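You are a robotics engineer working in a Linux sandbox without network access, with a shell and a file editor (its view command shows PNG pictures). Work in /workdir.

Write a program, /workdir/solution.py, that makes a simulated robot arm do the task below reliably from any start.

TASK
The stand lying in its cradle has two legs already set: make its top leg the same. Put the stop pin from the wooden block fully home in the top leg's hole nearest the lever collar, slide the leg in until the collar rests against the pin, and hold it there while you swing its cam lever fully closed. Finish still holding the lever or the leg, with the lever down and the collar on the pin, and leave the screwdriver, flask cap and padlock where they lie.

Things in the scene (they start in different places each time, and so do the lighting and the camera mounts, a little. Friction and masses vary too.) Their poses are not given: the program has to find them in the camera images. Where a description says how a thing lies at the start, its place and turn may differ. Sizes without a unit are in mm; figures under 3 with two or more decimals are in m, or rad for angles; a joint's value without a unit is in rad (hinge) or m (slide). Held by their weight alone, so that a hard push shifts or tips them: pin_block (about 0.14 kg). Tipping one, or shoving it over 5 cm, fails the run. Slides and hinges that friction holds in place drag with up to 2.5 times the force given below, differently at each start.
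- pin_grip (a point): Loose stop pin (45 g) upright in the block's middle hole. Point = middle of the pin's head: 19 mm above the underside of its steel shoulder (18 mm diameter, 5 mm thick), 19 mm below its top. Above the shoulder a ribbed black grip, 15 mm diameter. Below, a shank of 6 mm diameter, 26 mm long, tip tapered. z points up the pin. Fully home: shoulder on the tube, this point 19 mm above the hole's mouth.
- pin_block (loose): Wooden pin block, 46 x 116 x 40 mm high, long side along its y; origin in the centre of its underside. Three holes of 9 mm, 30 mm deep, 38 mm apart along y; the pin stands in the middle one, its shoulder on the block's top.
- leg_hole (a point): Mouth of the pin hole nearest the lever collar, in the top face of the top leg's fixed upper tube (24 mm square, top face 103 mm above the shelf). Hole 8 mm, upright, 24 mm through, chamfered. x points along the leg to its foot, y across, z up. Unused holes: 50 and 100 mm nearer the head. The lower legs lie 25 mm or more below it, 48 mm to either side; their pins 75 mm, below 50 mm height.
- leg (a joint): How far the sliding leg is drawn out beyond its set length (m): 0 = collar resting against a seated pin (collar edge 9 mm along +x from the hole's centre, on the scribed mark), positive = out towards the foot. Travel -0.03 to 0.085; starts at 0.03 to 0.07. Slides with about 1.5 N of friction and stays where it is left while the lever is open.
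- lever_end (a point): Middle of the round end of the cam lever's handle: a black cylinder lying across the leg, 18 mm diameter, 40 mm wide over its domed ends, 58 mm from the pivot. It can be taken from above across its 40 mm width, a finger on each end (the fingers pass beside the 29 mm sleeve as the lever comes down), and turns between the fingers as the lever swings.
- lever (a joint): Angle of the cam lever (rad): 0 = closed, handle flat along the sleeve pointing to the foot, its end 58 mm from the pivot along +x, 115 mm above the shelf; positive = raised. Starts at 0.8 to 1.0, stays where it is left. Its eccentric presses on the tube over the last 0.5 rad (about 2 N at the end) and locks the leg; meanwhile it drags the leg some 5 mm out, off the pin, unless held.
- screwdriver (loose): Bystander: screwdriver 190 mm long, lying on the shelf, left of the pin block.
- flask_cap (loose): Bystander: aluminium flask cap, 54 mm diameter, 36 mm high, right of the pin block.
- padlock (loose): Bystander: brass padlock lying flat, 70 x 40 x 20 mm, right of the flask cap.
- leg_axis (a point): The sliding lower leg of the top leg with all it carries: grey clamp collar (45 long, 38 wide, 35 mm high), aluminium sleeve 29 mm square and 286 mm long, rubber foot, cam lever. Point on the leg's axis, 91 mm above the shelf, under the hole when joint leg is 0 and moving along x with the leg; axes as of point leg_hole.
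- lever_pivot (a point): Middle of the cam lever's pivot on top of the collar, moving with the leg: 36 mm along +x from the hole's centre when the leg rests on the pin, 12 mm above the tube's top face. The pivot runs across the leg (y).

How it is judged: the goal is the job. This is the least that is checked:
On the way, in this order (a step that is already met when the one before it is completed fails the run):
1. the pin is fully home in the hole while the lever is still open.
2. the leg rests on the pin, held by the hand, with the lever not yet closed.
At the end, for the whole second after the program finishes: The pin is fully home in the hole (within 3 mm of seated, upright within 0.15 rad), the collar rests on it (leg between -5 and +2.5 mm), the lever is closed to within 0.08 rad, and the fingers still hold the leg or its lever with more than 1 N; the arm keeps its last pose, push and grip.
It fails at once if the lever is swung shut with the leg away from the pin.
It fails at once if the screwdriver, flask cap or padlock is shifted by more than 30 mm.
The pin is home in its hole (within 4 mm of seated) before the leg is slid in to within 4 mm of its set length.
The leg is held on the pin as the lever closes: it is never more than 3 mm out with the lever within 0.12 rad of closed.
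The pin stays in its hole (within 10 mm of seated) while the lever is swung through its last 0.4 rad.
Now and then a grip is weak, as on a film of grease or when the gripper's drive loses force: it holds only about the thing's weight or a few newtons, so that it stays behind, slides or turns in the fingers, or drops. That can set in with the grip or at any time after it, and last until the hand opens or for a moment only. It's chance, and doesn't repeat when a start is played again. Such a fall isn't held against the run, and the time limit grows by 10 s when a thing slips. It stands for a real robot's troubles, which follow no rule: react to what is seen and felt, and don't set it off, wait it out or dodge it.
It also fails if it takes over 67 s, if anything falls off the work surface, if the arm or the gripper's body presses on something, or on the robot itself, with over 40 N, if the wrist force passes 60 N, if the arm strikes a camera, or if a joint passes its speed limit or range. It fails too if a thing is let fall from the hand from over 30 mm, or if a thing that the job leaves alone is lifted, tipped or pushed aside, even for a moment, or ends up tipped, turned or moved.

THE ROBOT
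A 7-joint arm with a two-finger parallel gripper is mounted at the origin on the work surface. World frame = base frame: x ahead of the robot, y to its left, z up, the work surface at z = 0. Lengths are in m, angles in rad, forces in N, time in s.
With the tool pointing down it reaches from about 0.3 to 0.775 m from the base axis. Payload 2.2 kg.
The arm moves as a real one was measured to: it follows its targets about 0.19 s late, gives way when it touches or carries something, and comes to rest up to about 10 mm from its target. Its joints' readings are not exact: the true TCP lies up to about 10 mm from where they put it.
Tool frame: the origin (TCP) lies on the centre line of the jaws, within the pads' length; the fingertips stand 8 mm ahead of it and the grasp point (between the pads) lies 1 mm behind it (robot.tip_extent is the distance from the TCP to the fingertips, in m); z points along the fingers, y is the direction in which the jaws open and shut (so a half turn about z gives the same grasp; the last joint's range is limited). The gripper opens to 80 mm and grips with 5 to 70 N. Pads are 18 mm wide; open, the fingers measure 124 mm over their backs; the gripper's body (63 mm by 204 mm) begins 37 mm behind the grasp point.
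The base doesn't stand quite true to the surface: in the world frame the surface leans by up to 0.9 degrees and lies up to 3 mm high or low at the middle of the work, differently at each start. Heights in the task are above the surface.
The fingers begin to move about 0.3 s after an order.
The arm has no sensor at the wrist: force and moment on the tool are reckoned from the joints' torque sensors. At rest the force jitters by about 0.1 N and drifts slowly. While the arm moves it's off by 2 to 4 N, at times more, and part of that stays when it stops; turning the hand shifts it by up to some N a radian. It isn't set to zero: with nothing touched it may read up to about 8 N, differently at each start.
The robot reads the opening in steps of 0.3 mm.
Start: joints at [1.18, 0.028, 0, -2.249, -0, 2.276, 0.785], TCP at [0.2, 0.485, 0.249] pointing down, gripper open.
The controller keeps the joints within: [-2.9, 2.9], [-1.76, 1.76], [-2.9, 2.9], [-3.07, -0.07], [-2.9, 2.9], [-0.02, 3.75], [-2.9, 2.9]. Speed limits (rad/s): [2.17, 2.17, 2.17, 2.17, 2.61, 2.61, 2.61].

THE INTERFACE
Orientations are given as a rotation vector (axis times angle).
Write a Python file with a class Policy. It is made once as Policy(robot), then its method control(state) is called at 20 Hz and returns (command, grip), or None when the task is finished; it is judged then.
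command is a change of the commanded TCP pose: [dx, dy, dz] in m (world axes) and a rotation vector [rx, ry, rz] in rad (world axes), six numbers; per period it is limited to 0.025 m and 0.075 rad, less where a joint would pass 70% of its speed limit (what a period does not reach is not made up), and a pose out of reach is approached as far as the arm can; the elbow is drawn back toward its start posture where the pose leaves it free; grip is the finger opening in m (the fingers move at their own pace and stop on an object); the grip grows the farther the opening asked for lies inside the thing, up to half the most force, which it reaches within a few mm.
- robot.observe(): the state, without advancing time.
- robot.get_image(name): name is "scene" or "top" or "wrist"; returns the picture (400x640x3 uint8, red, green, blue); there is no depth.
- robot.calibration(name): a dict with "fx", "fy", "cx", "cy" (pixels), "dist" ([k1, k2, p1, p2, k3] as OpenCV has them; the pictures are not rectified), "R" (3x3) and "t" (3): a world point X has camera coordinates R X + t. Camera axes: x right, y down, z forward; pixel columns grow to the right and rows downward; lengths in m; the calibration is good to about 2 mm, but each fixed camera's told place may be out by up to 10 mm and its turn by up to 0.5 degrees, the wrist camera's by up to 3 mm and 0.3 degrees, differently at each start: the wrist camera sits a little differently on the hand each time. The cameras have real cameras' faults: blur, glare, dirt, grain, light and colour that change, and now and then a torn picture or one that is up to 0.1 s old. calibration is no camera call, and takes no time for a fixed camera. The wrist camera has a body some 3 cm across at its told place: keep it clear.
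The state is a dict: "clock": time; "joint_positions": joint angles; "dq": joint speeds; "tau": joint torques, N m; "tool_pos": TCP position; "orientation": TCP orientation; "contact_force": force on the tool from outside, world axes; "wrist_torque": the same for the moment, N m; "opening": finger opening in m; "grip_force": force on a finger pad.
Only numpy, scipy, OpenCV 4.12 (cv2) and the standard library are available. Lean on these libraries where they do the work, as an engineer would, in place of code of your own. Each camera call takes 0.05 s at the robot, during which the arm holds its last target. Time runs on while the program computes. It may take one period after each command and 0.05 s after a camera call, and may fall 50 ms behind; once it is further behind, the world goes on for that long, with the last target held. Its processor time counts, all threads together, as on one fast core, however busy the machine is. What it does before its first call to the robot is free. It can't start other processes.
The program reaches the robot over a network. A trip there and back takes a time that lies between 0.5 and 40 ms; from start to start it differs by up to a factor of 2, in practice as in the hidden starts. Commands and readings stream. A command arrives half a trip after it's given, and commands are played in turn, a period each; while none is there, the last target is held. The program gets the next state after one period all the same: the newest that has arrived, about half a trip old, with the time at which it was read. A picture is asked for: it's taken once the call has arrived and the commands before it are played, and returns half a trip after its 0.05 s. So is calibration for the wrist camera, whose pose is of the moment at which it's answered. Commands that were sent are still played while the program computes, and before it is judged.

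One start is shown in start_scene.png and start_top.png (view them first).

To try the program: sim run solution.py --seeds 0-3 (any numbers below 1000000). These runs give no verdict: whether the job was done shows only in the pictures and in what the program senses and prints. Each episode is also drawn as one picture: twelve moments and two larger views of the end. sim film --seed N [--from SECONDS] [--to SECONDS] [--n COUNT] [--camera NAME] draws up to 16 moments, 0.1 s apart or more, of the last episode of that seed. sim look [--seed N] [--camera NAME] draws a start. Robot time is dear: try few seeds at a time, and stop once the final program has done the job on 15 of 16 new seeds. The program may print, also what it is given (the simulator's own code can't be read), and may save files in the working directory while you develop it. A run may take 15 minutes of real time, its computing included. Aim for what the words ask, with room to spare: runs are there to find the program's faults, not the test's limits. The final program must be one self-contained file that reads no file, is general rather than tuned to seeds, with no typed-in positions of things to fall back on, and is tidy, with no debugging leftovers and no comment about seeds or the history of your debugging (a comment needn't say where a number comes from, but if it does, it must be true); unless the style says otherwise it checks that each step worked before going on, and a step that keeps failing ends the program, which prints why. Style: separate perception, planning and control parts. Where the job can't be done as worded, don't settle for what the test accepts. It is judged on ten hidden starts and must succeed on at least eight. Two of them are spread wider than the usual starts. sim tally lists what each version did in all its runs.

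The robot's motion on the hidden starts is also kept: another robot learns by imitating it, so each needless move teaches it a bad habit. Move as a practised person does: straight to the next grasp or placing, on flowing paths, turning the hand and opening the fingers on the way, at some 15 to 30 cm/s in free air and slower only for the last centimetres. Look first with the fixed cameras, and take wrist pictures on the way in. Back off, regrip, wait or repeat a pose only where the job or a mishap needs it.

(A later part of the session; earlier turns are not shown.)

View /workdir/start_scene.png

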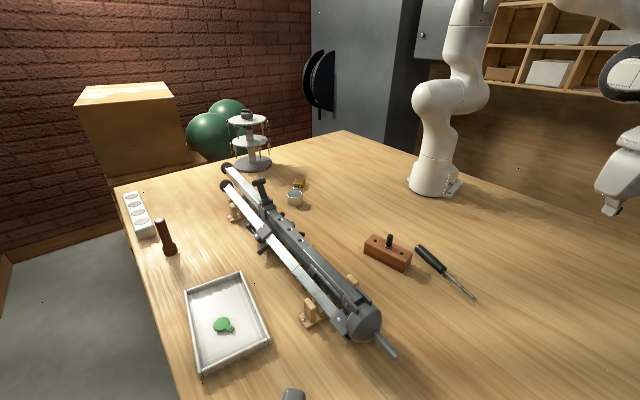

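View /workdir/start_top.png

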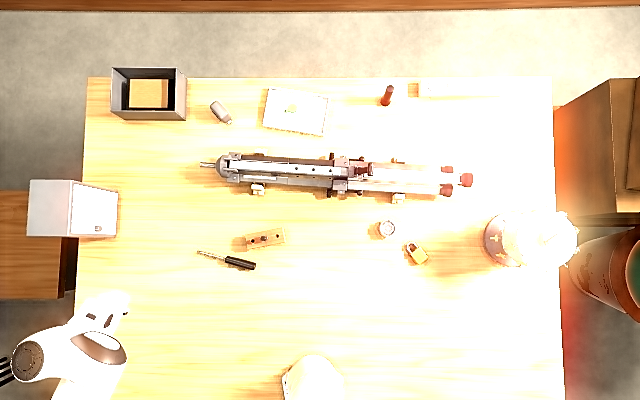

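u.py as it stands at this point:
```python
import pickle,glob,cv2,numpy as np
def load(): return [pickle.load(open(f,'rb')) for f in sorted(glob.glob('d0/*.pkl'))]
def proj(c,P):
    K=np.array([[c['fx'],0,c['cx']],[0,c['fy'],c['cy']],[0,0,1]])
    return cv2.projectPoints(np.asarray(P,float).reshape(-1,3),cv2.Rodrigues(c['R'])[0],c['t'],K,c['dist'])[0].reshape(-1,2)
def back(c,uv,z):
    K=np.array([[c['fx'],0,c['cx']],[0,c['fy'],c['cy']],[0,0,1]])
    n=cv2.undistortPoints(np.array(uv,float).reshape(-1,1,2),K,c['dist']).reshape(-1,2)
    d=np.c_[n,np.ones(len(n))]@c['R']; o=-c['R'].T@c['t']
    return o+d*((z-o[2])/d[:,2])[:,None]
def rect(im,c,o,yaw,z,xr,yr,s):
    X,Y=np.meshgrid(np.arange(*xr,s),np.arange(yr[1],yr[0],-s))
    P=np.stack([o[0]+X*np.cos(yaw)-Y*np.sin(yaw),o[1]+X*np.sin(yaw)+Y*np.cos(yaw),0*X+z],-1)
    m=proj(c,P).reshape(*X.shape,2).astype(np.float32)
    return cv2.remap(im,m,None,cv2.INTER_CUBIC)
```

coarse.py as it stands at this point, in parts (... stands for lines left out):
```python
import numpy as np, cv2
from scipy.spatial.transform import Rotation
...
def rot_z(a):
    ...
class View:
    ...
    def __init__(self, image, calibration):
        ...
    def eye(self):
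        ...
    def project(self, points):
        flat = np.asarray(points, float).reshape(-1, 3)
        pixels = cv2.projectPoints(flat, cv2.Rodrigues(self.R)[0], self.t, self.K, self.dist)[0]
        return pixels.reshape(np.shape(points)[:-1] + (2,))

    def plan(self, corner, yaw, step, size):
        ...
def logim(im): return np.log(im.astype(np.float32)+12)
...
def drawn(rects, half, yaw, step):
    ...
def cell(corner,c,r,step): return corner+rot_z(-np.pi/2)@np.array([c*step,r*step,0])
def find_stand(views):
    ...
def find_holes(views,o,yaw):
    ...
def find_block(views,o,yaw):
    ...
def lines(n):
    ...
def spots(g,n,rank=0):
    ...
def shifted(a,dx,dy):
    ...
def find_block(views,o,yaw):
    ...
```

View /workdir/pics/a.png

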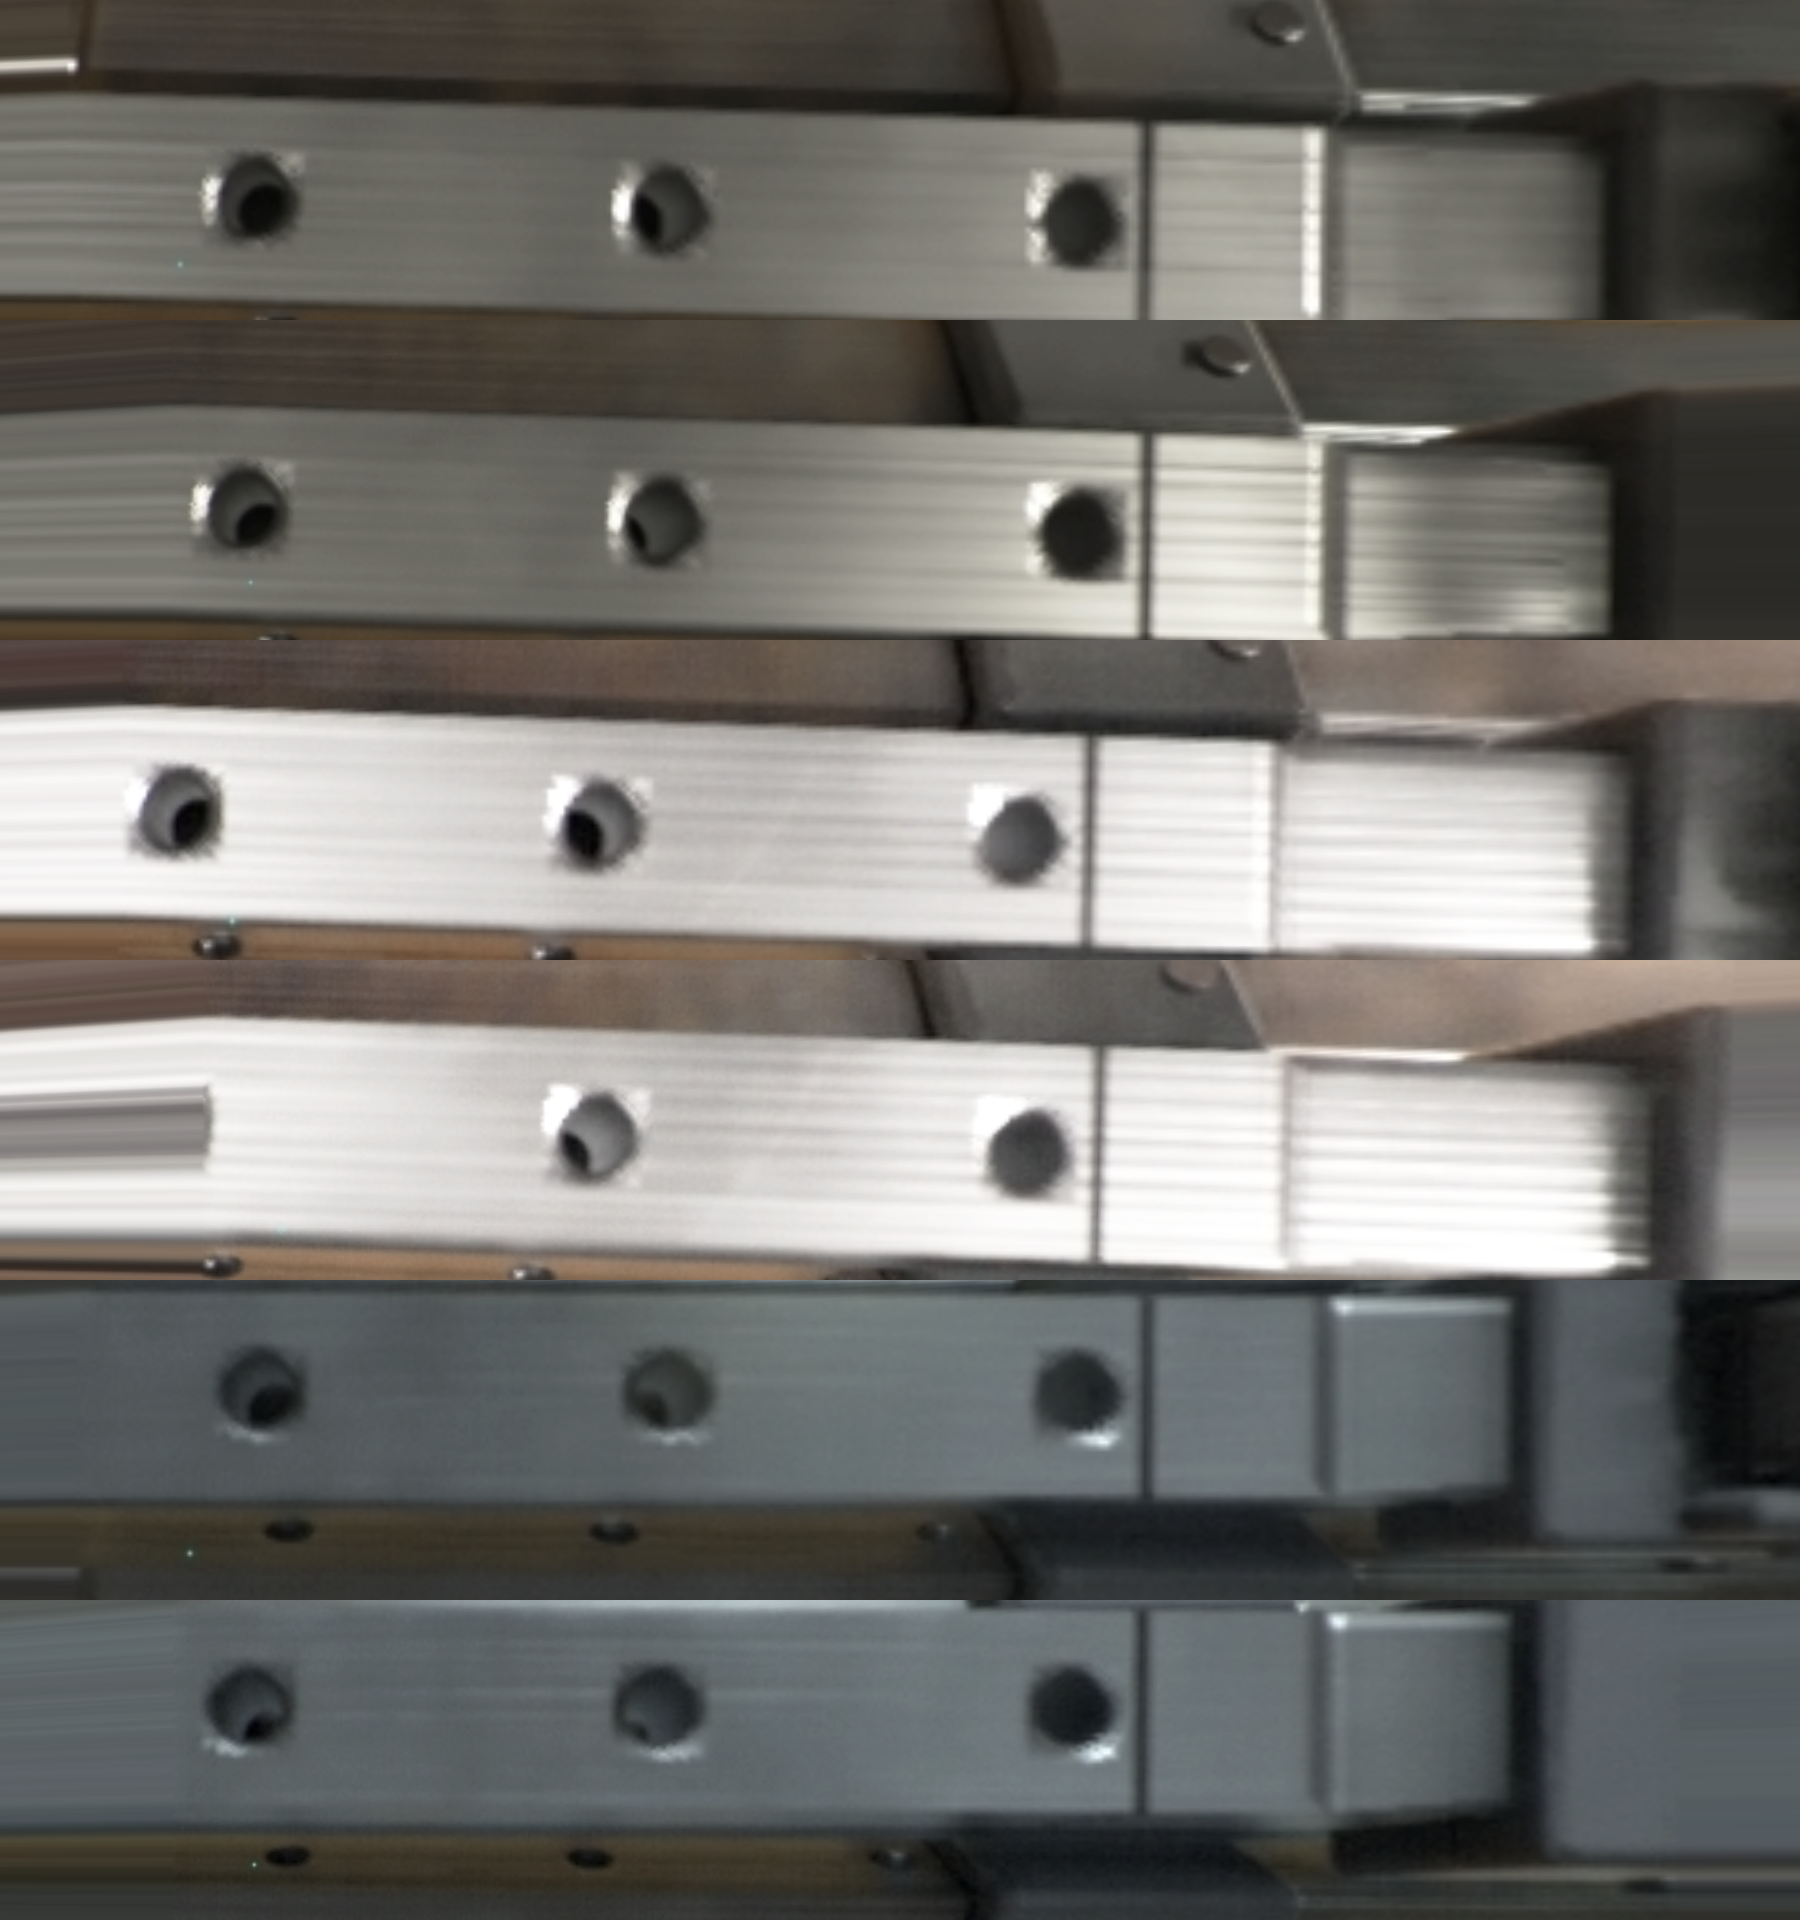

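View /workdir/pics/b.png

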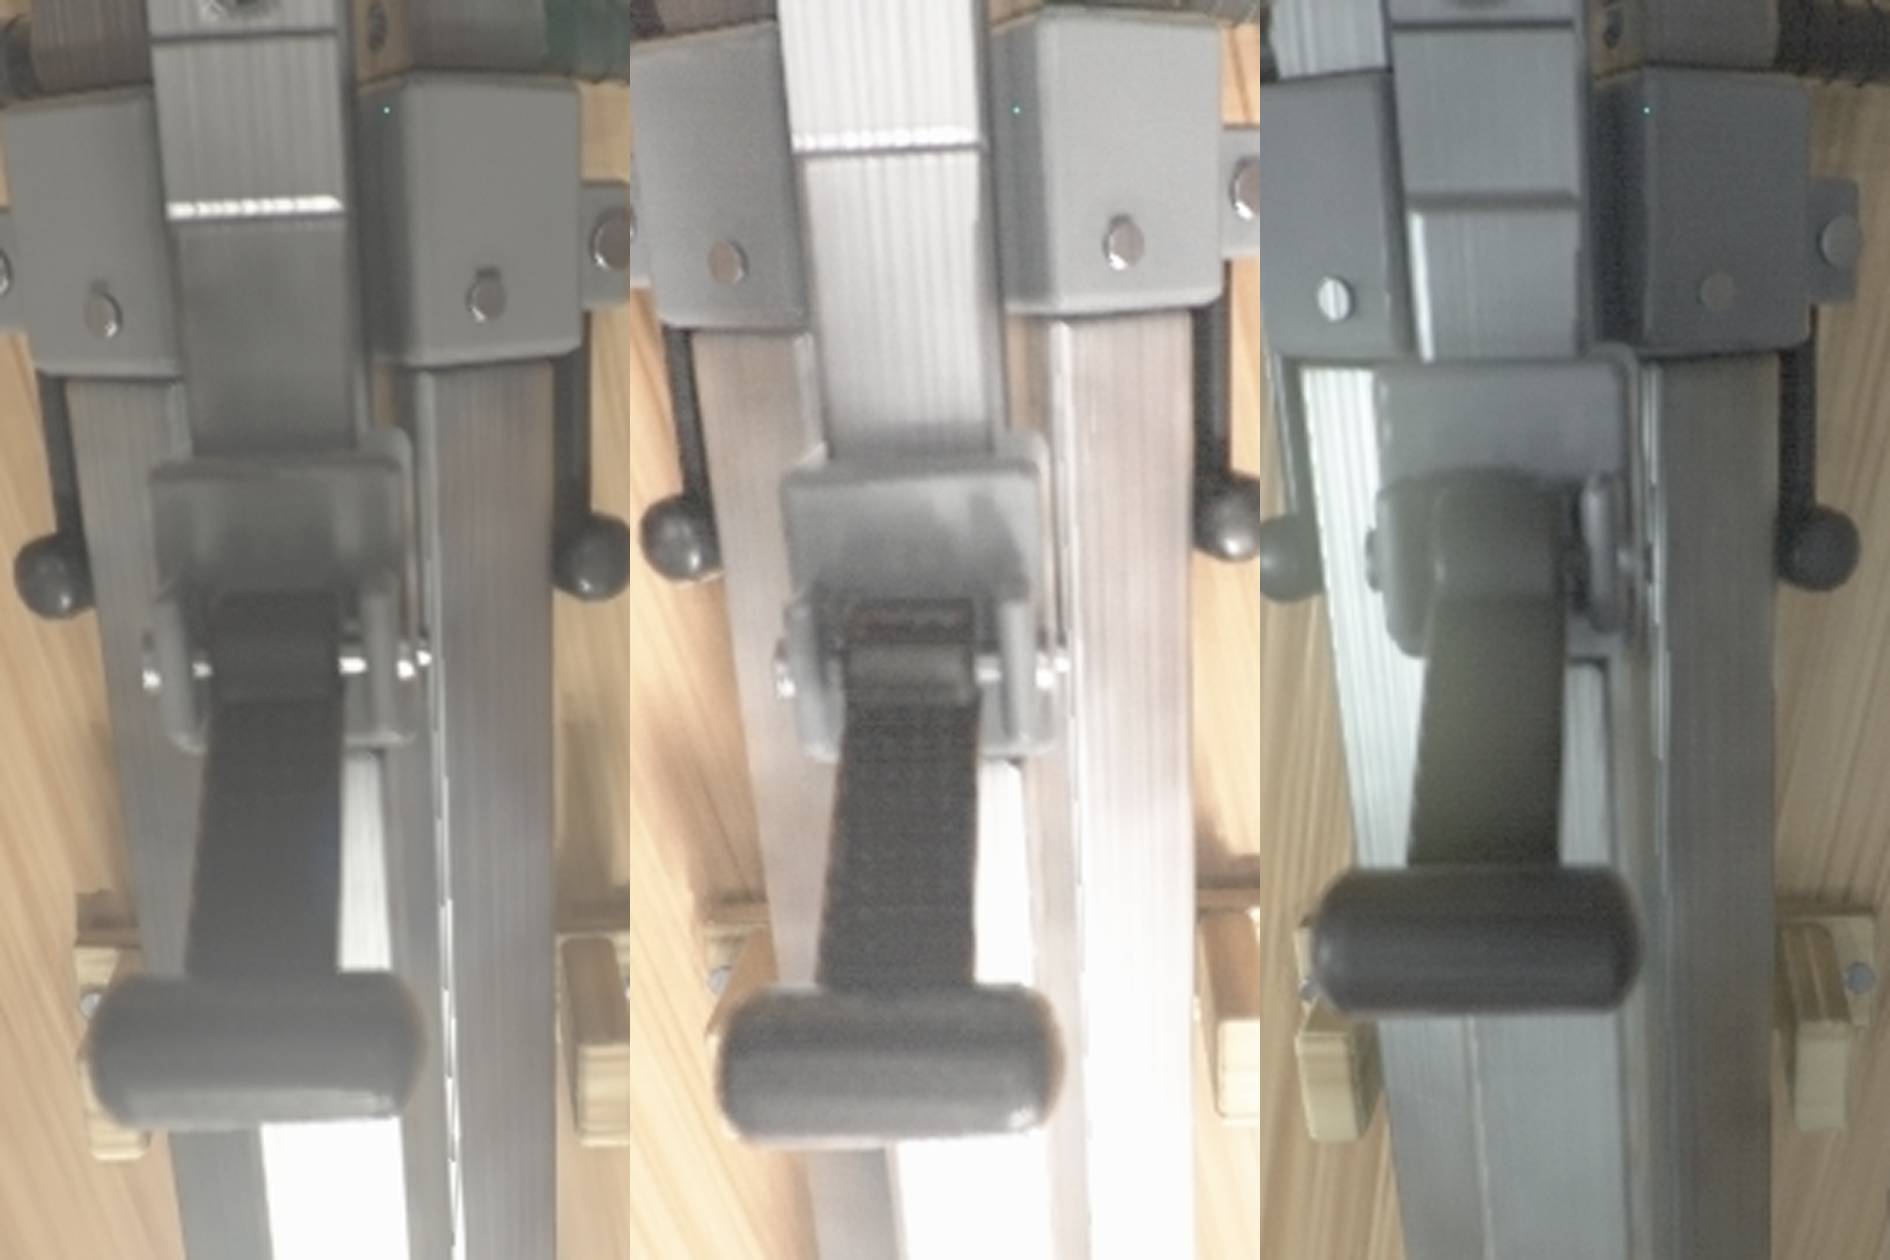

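```bash
cd /workdir; cat > fit.py <<'E'
from coarse import *
UP=np.array([0,0,1.])
def unit(v): return v/np.linalg.norm(v,axis=-1,keepdims=True)

# An outline is an array of rows [point (3), tangent (3), shade]; shade is 1 where the picture is
# darker on the left of the tangent, as the camera sees it, and 0 where either side may be darker.
def stroke(start,end,count,shade=0):
    start,end=np.asarray(start,float),np.asarray(end,float)
    rows=np.empty((count,7))
    rows[:,:3]=start+(np.arange(count)[:,None]+.5)/count*(end-start); rows[:,3:6]=unit(end-start); rows[:,6]=shade
    return rows
def arc(centre,u,v,radius,span,count,shade=0):
    angles=(span[0]+(np.arange(count)[:,None]+.5)/count*(span[1]-span[0]))
    c,s=np.cos(angles),np.sin(angles)
    return np.hstack([centre+radius*(c*u+s*v),c*v-s*u,np.full((count,1),shade)])
def flanks(start,end,radii,eye,count,shade):
    side=unit(np.cross(end-start,eye-start))
    return np.vstack([stroke(start+radii[0]*side,end+radii[1]*side,count,shade),stroke(end-radii[1]*side,start-radii[0]*side,count,shade)])
def placed(rows,origin,R):
    return np.hstack([origin+rows[:,:3]@R.T,rows[:,3:6]@R.T,rows[:,6:]])
EX,EY=np.eye(3)[:2]; FULL=(0,2*np.pi)
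TUBE=np.vstack([arc(EX*x,EX,EY,.0052,FULL,18,1) for x in (0,-.05,-.1)]+[stroke([-.11,-.012,0],[.025,-.012,0],14),stroke([.025,.012,0],[-.11,.012,0],14),
   stroke([.0083,.011,0],[.0083,-.011,0],8,1),stroke([.0097,-.011,0],[.0097,.011,0],8,1)])
def tube_outline(p,eye): return placed(TUBE,p[:3],rot_z(p[3]))
cs=np.array([[-.058,-.023,0],[.058,-.023,0],[.058,.023,0],[-.058,.023,0]])
BLOCKO=np.vstack([arc(EX*x,EX,EY,.0048,FULL,18,1) for x in (-.038,.038)]+[stroke(cs[i-1],cs[i],n) for i,n in enumerate((5,10,5,10))])
def pin_head(base,axis,eye):
    top=base+.038*axis; side=unit(np.cross(axis,eye-base)); away=np.cross(axis,side)
    return np.vstack([flanks(base+.007*axis,top,(.0075,.0075),eye,8,1),arc(top,side,away,.0075,(0,np.pi),10,1)])
def block_outline(p,eye): return np.vstack([placed(BLOCKO,p[:3],rot_z(p[3])),pin_head(p[:3],UP,eye)])
def knob_outline(c,across,eye):
    sight=unit(eye-c); out=unit(np.cross(across,sight))
    return np.vstack([flanks(c-.013*across,c+.013*across,(.009,.009),eye,12,1),
       arc(c+.0112*across,out,across,.009,(0,np.pi),10,1),arc(c-.0112*across,out,across,.009,(np.pi,2*np.pi),10,1)])

class Edges:
    def __init__(s,view):
        s.view=view
        g=np.log(view.image[...,:2].mean(2,dtype=np.float32)+12)
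        s.grey=cv2.GaussianBlur(g,(0,0),.9)
        h=cv2.GaussianBlur(cv2.resize(g,None,fx=.5,fy=.5,interpolation=cv2.INTER_AREA),(0,0),1.0)
        gx,gy=cv2.Sobel(h,-1,1,0,scale=1/8),cv2.Sobel(h,-1,0,1,scale=1/8)
        s.slope=np.dstack([gx,gy])/np.sqrt(gx*gx+gy*gy+.03**2)[...,None]
    def trace(s,rows):
        px,ahead=s.view.project(np.stack([rows[:,:3],rows[:,:3]+1e-4*rows[:,3:6]]))
        t=unit(ahead-px); return px,np.column_stack([-t[:,1],t[:,0]])
    def slide(s,rows,radius):
        px,n=s.trace(rows); k=np.arange(-(radius//2),radius//2+1)
        shifts=np.stack(np.meshgrid(k,k),-1).reshape(-1,2)
        at=((px-.5)/2+shifts[:,None]).astype(np.float32)
        g=cv2.remap(s.slope,at,None,cv2.INTER_NEAREST)
        d=g[...,0]*n[:,0]+g[...,1]*n[:,1]
        score=np.where(rows[:,6]>0,d,.5*np.abs(d)).mean(1)
        return score.max(),2.*shifts[score.argmax()]
    def nearest(s,px,n,shade,reach):
        k=np.arange(-reach-1,reach+1.01,.5)
        prof=cv2.remap(s.grey,(px[:,None]+k[:,None]*n[:,None]).astype(np.float32),None,cv2.INTER_LINEAR,borderMode=cv2.BORDER_REPLICATE)
        d=prof[:,2:]-prof[:,:-2]; k=k[1:-1]
        d=np.where(shade[:,None]>0,d,np.abs(d))
        peak=(d[:,1:-1]>=d[:,:-2])&(d[:,1:-1]>d[:,2:])
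        i=(peak*d[:,1:-1]*np.exp(-.5*(k[1:-1]/reach*1.5)**2)).argmax(1)+1; r=np.arange(len(px))
        a,b,c=d[r,i-1],d[r,i],d[r,i+1]
        off=k[i]+np.clip(.25*(a-c)/np.minimum(a-2*b+c,-1e-6),-.25,.25)
        return off,np.clip(b/.03,0,1)*peak[r,i-1]
    def fit(s,outline,guess,spread,radius,tries=((),)):
        eye=s.view.eye; guess=np.asarray(guess,float); spread=np.asarray(spread,float)
        starts=[guess+np.pad(t,(len(guess)-len(t),0)) for t in tries]
        (score,shift),p=max(((s.slide(outline(q,eye),radius),q) for q in starts),key=lambda x:x[0][0])
        size=np.array(s.grey.shape[::-1])
        for reach in (0,5,3,2):
            rows=outline(p,eye); px,n=s.trace(rows)
            if reach in (0,5):
                moved=s.view.project(np.array([outline(p+d,eye)[:,:3] for d in np.diag(spread*.01)]))
                J=((moved-px)*n).sum(2).T*100
            seen=((px>3)&(px<size-4)).all(1)
            if reach: off,w=s.nearest(px,n,rows[:,6],reach)
            else: off,w=n@shift,np.ones(len(px))
            w=w*seen; step=np.zeros(len(p))
            for _ in range(4):
                W=w/(1+((off-J@step)/(reach/3))**2) if reach else w
                H=J.T*W@J*.3+np.eye(len(p))
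                step=np.linalg.solve(H,J.T*W@off*.3+(guess-p)/spread)
            p=p+step*spread
        good=w*(np.abs(off-J@step)<1.2)
        return p,good.sum()/max(seen.sum(),len(seen)/2),np.sqrt(np.diag(np.linalg.inv(H)))*spread,score
def draw(v,rows,z=3,size=(480,480)):
    px=v.project(rows[:,:3]); im=cv2.resize((255*(v.image[...,::-1]/255.)**.7).astype(np.uint8),None,fx=z,fy=z,interpolation=cv2.INTER_CUBIC)
    for u,sh in zip(px,rows[:,6]): cv2.circle(im,tuple(np.int32((u+.5)*z)),1,(0,255,0) if sh else (0,0,255),-1)
    c=(px.max(0)+px.min(0))/2*z
    return cv2.getRectSubPix(im,size,(float(c[0]),float(c[1])))
E
cat > tf.py <<'E'
from u import *
from fit import *
import time
np.set_printoptions(precision=1,suppress=True,linewidth=200)
D=[pickle.load(open(f,'rb')) for f in sorted(glob.glob('d1/*.pkl'))]
out=[]
for log,pics,(h,yaw,b,by) in D:
  row=[]
  for k in range(6):
    t=time.time();v=View(*pics[k][1:3]); E=Edges(v)
    if k<3: f,g,sp,tr=block_outline,np.r_[b,by],[.02,.02,.008,.15],[(z,a) for z in(-.008,0,.008) for a in (-.1,0,.1)]
    elif k<5: f,g,sp,tr=tube_outline,np.r_[h,yaw],[.02,.02,.008,.05],[(z,a) for z in(-.008,0,.008) for a in (-.03,0,.03)]
    else: f,g,sp,tr=(lambda q,e:knob_outline(q,rot_z(p[3])[:,1],e)),p[:3]+rot_z(p[3])@[.122,0,.057],[.02,.02,.008],[()]
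    q,sup,sd,sc=E.fit(f,g,sp,50,tr)
    print(pics[k][0],q*1e3,'%.2f %.2f'%(sup,sc),sd*1e3,'%.3f'%(time.time()-t), ((q-p[:3])@rot_z(p[3])*1e3) if k==5 else '')
    if k<5:p=q
    row.append(draw(v,f(q,v.eye),2,(320,600)))
  out.append(np.hstack(row))
cv2.imwrite('pics/a.png',np.vstack(out))
E
python3 tf.py
```

View /workdir/pics/a.png

```text
b160 [  482.6  -136.2    43.3 -1475.9] 0.84 0.77 [0.3 0.5 1.4 6.9] 0.064 
Traceback (most recent call last):
  File "/workdir/tf.py", line 17, in <module>
    row.append(draw(v,f(q,v.eye),2,(320,600)))
               ~~~~^^^^^^^^^^^^^^^^^^^^^^^^^^
  File "/workdir/fit.py", line 87, in draw
    px=v.project(rows[:,:3]); im=cv2.resize((255*(v.image[...,::-1]/255.)**.7).astype(np.uint8),None,fx=z,fy=z,interpolation=cv2.INTER_CUBIC)
  File "/workdir/coarse.py", line 23, in project
    pixels = cv2.projectPoints(flat, cv2.Rodrigues(self.R)[0], self.t, self.K, self.dist)[0]
             ~~~~~~~~~~~~~~~~~^^^^^^^^^^^^^^^^^^^^^^^^^^^^^^^^^^^^^^^^^^^^^^^^^^^^^^^^^^^
cv2.error: OpenCV(4.12.0) /io/opencv/modules/calib3d/src/calibration_base.cpp:1490: error: (-215:Assertion failed) npoints >= 0 && (depth == CV_32F || depth == CV_64F) in function 'projectPoints'
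```

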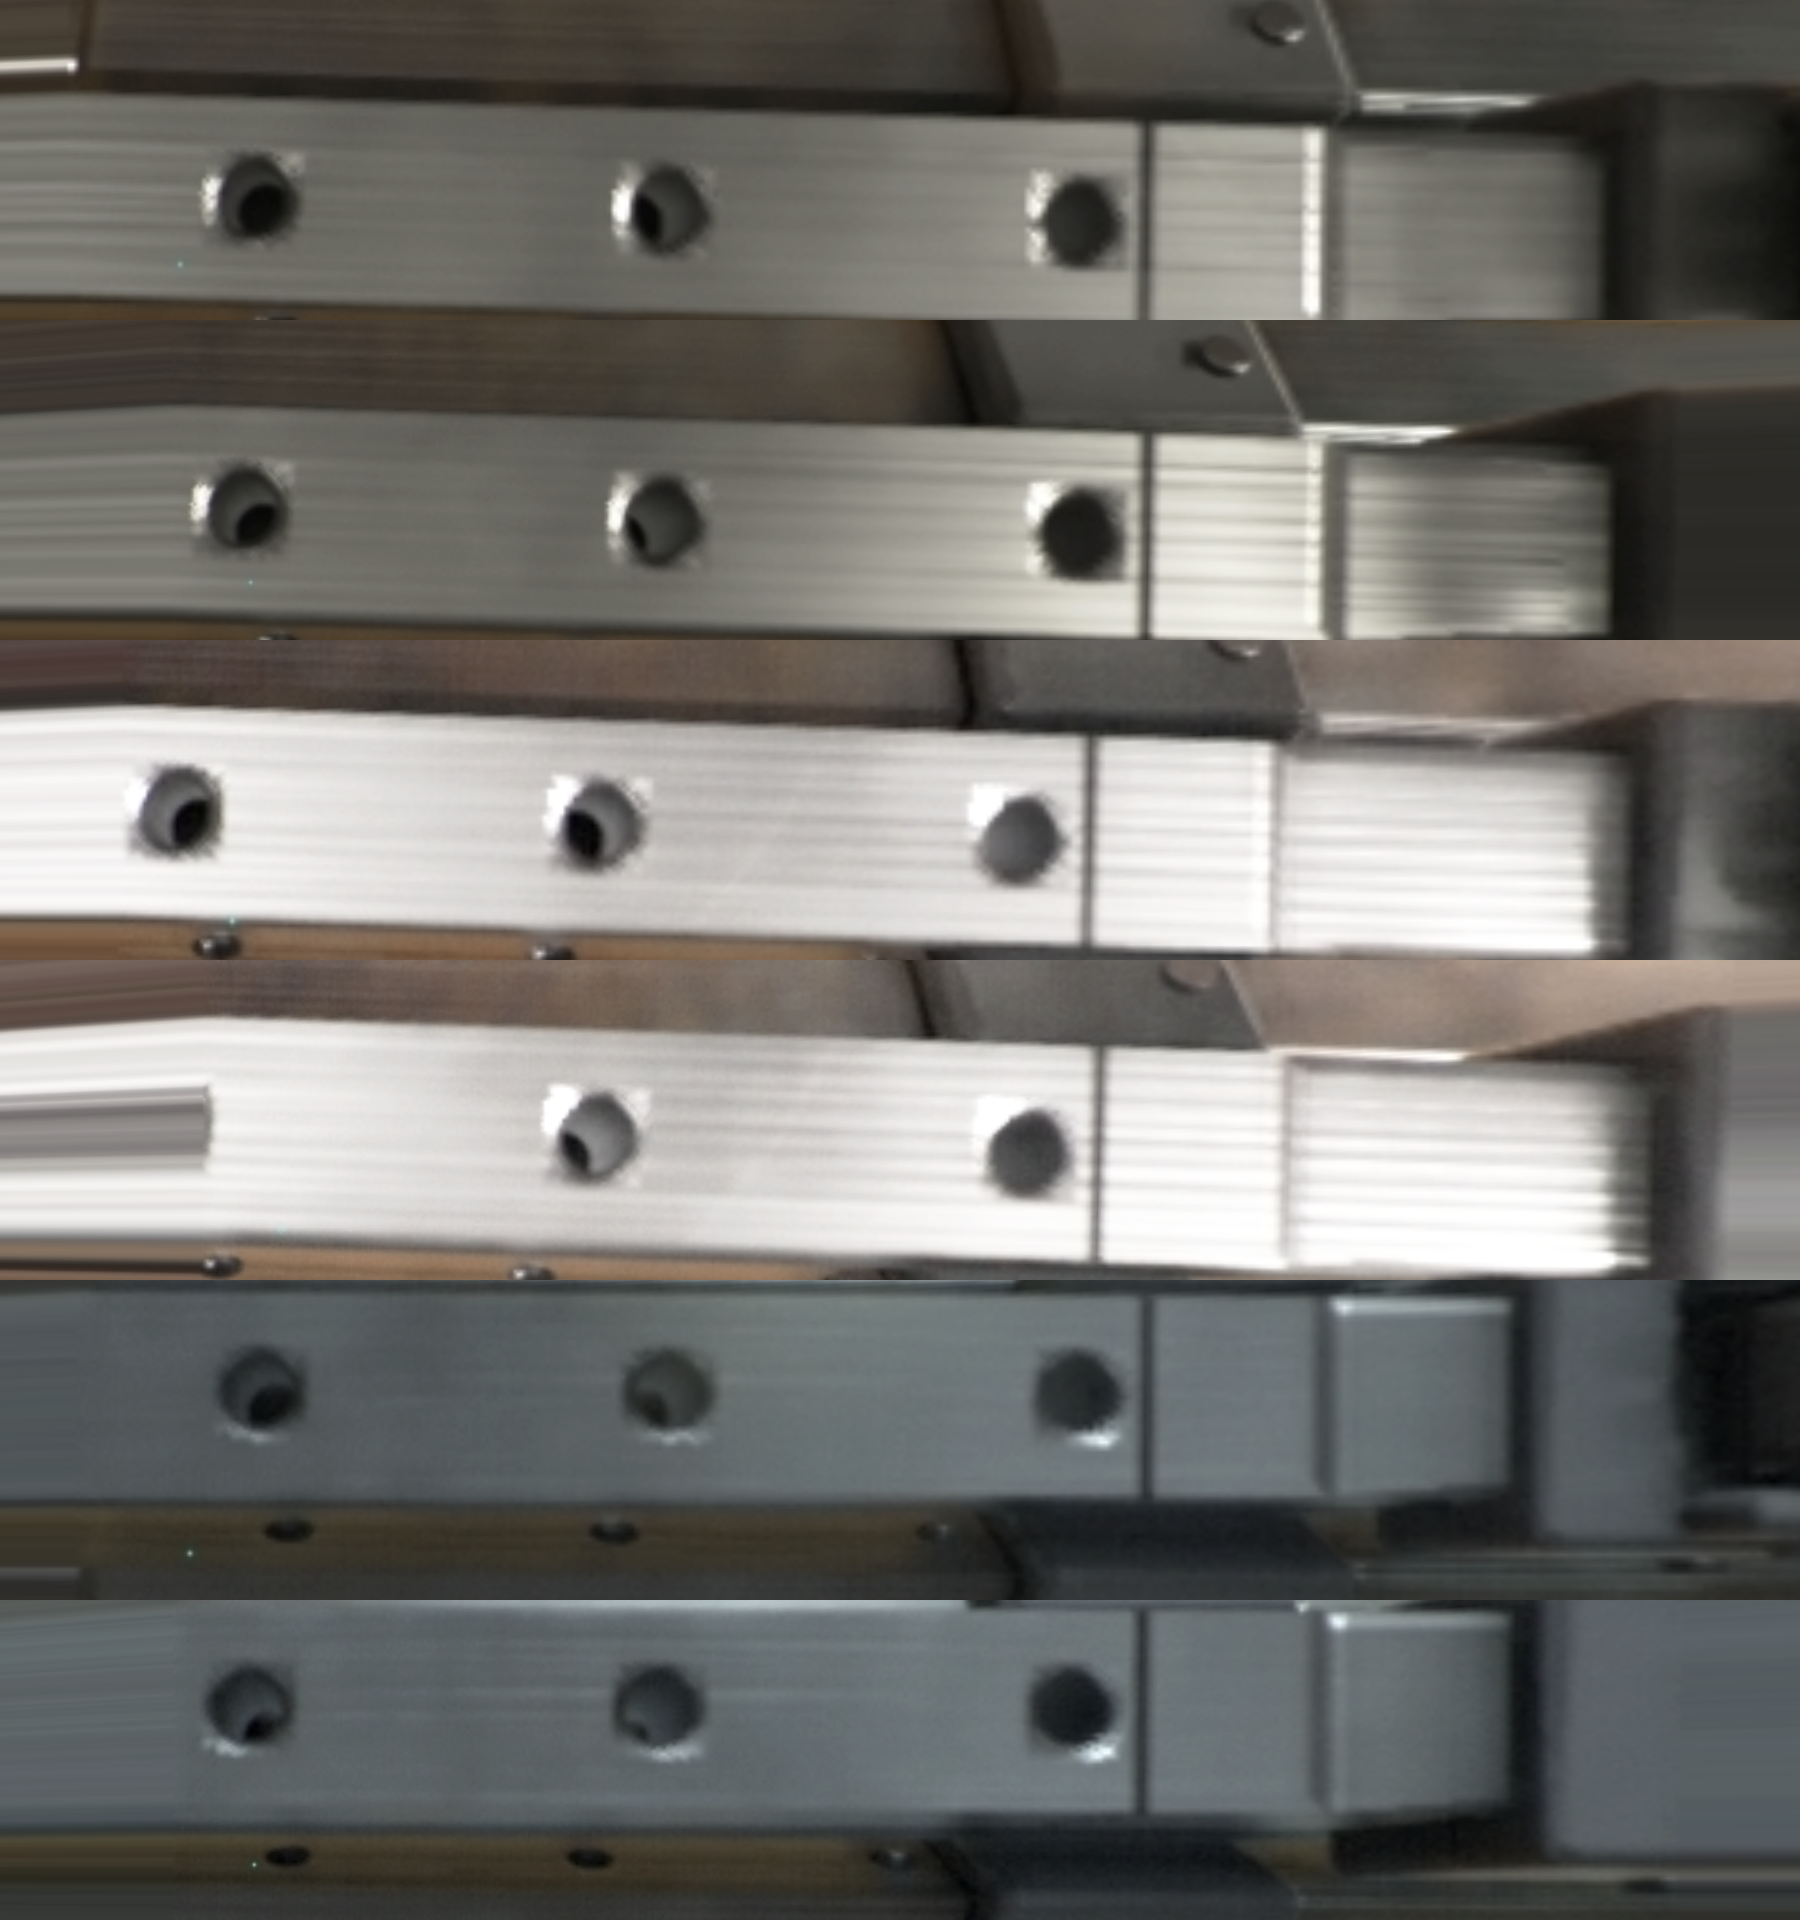

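```bash
cd /workdir; sed -i 's/flat = np.asarray(points, float)/flat = np.ascontiguousarray(points, float)/' coarse.py; python3 tf.py
```

View /workdir/pics/a.png

```text
b160 [  482.6  -136.2    43.3 -1475.9] 0.84 0.77 [0.3 0.5 1.4 6.9] 0.060 
b100 [  482.6  -135.     42.8 -1474.1] 0.78 0.77 [0.3 0.4 1.  6.1] 0.038 
b65 [  482.6  -134.3    42.8 -1473.2] 0.75 0.76 [0.2 0.3 0.6 4.9] 0.037 
h120 [  675.4    18.5   107.9 -1750. ] 0.82 0.74 [0.3 0.4 1.  4.8] 0.036 
h60 [  674.8    19.2   107.3 -1749.4] 0.55 0.67 [0.3 0.2 0.5 4.2] 0.036 
l110 [ 649.6 -102.5  167.3] 0.46 0.58 [0.5 1.1 1.5] 0.009 [124.2  -3.2  60. ]
b160 [ 441.1   41.9   48.3 -972.8] 0.88 0.78 [0.3 0.5 1.4 6.6] 0.037 
b100 [ 441.1   43.4   48.6 -971.4] 0.79 0.76 [0.2 0.4 0.8 5.2] 0.037 
b65 [ 441.1   44.1   48.5 -970.2] 0.71 0.75 [0.2 0.3 0.6 4.5] 0.038 
h120 [  638.5   102.2   111.6 -1779.5] 0.71 0.77 [0.3 0.3 0.8 4.8] 0.057 
h60 [  638.5   104.2   113.6 -1784.8] 0.63 0.61 [0.4 0.6 1.2 6. ] 0.037 
l110 [607.3 -26.3 170.1] 0.64 0.67 [0.6 1.  1.4] 0.009 [134.2  -2.8  56.6]
b160 [  477.    -82.5    46.1 -1769.2] 0.67 0.76 [0.3 0.7 1.5 7.9] 0.038 
b100 [  476.8   -80.5    46.6 -1769.7] 0.68 0.74 [0.2 0.5 0.9 6.1] 0.037 
b65 [  477.6   -81.9    41.4 -1755.4] 0.57 0.62 [0.2 0.5 0.8 6.5] 0.037 
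h120 [  639.3   119.1   106.1 -1356.4] 0.76 0.72 [0.3 0.3 0.9 5. ] 0.036 
h60 [  638.8   120.3   106.  -1354.7] 0.71 0.74 [0.3 0.3 0.5 4.5] 0.036 
l110 [660.9   4.8 161.3] 0.57 0.81 [0.3 1.1 1.7] 0.009 [117.6  -3.1  55.3]
```

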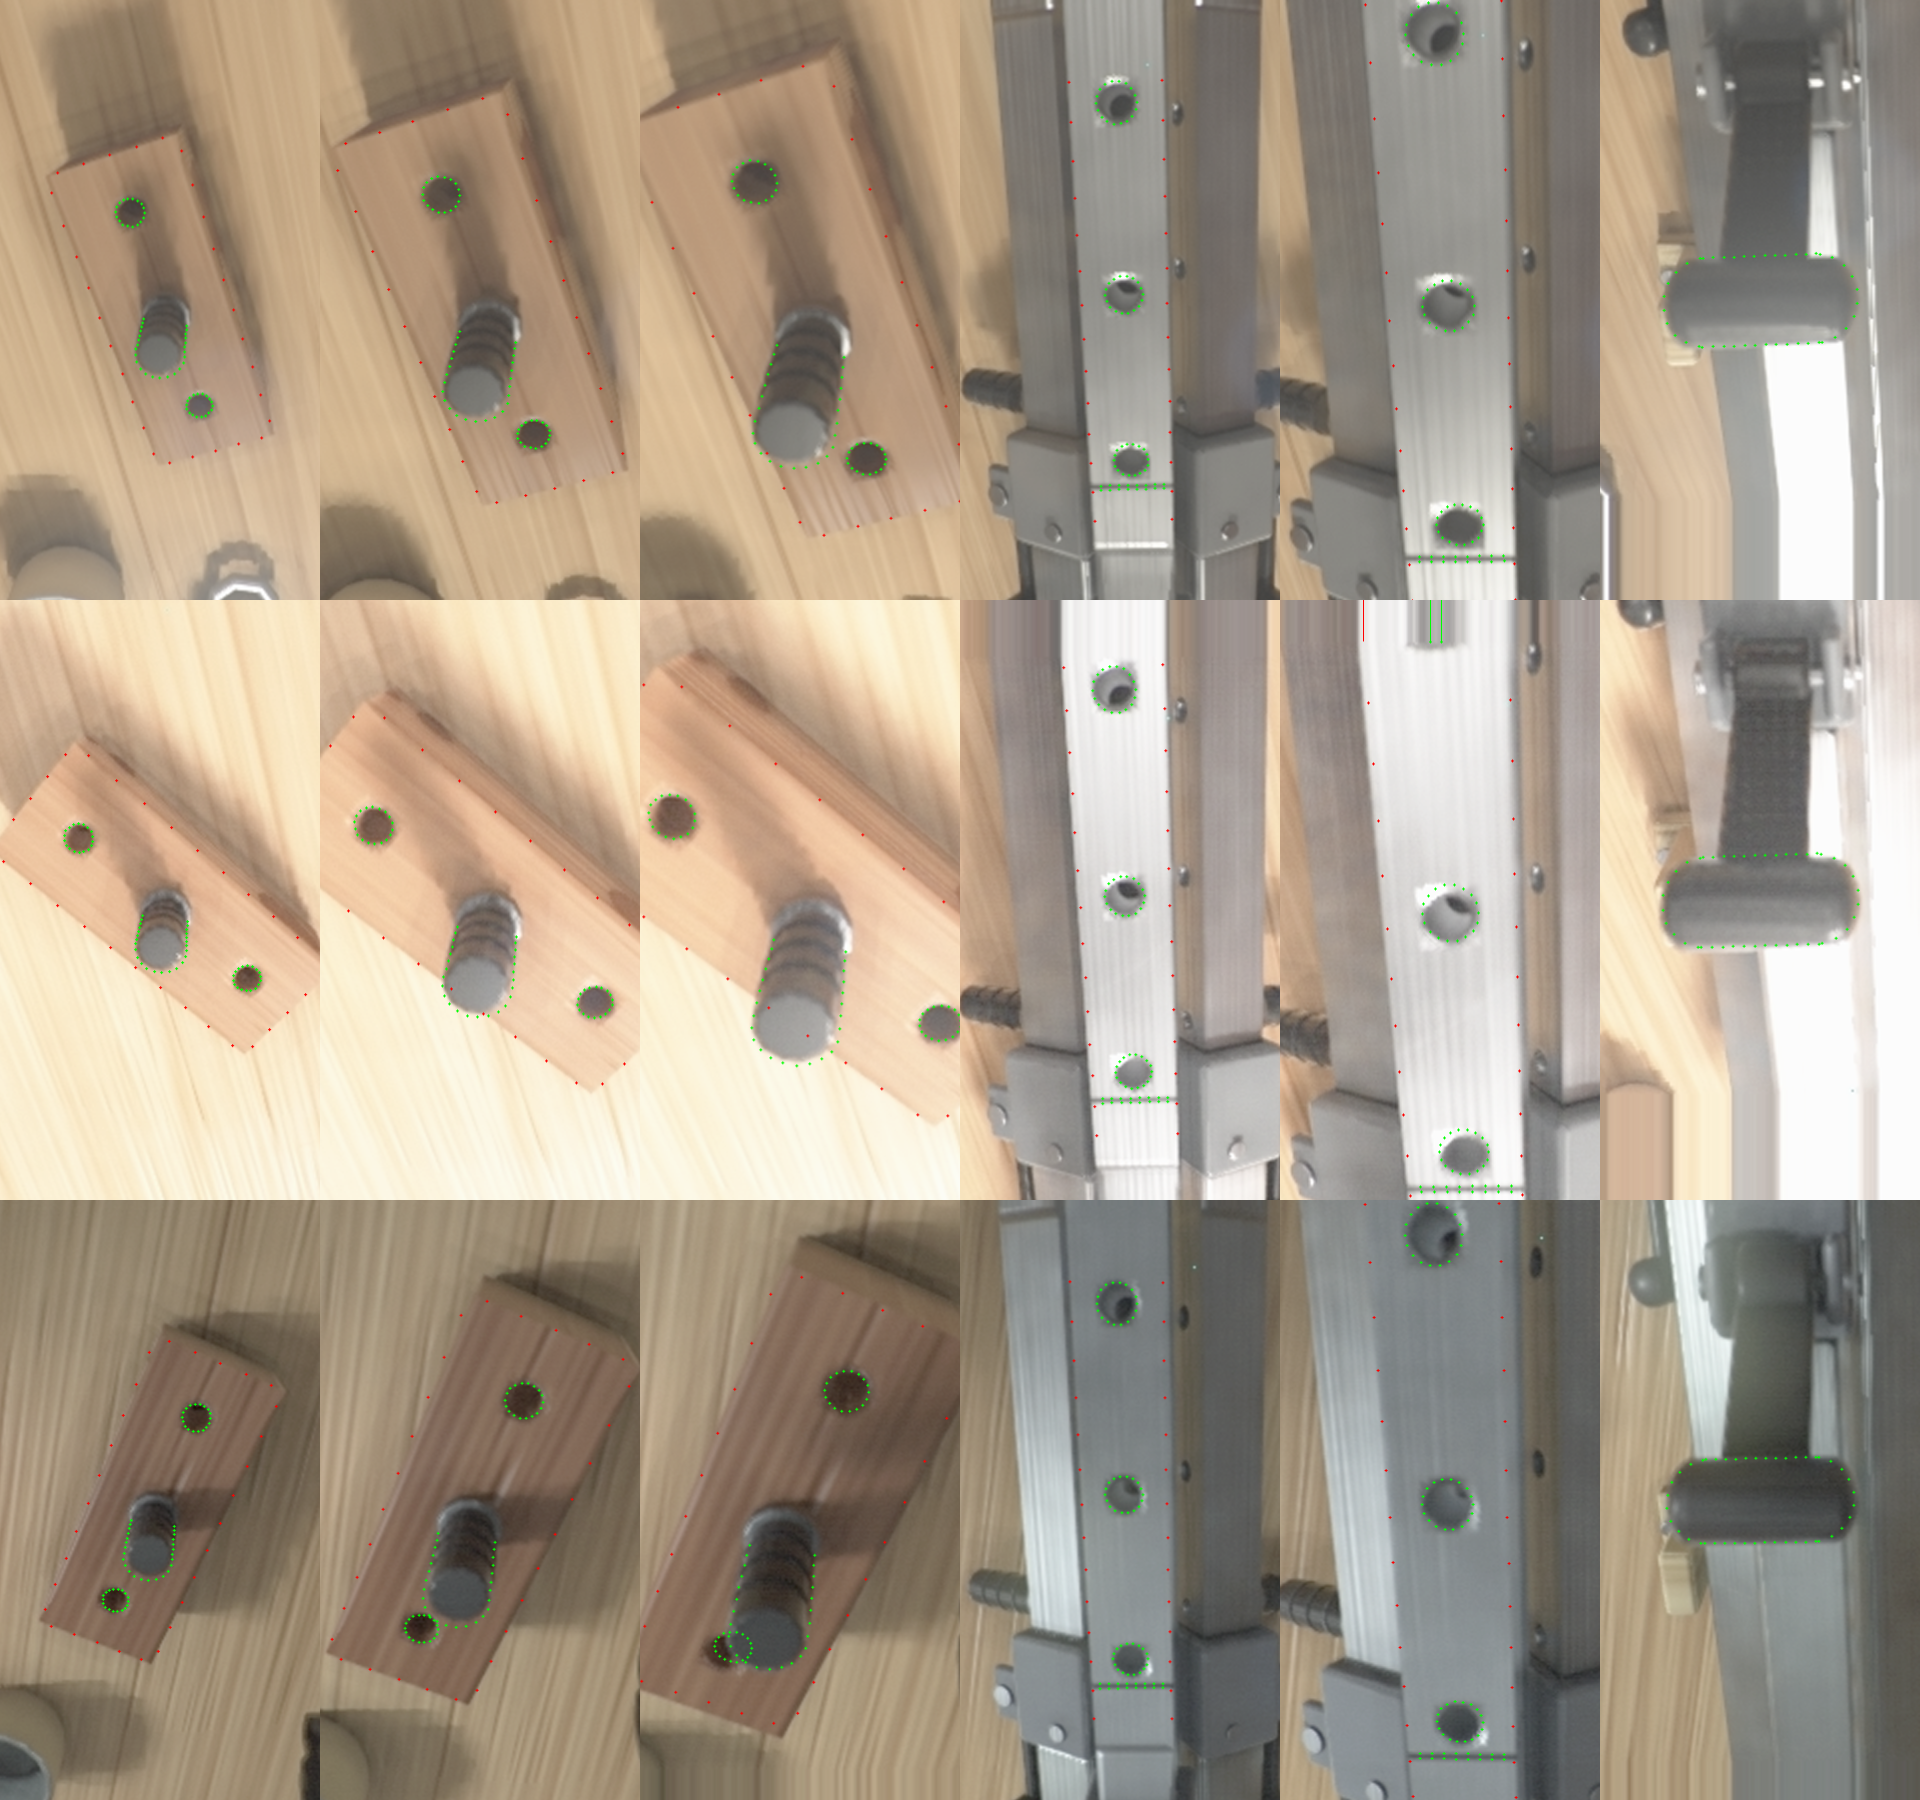

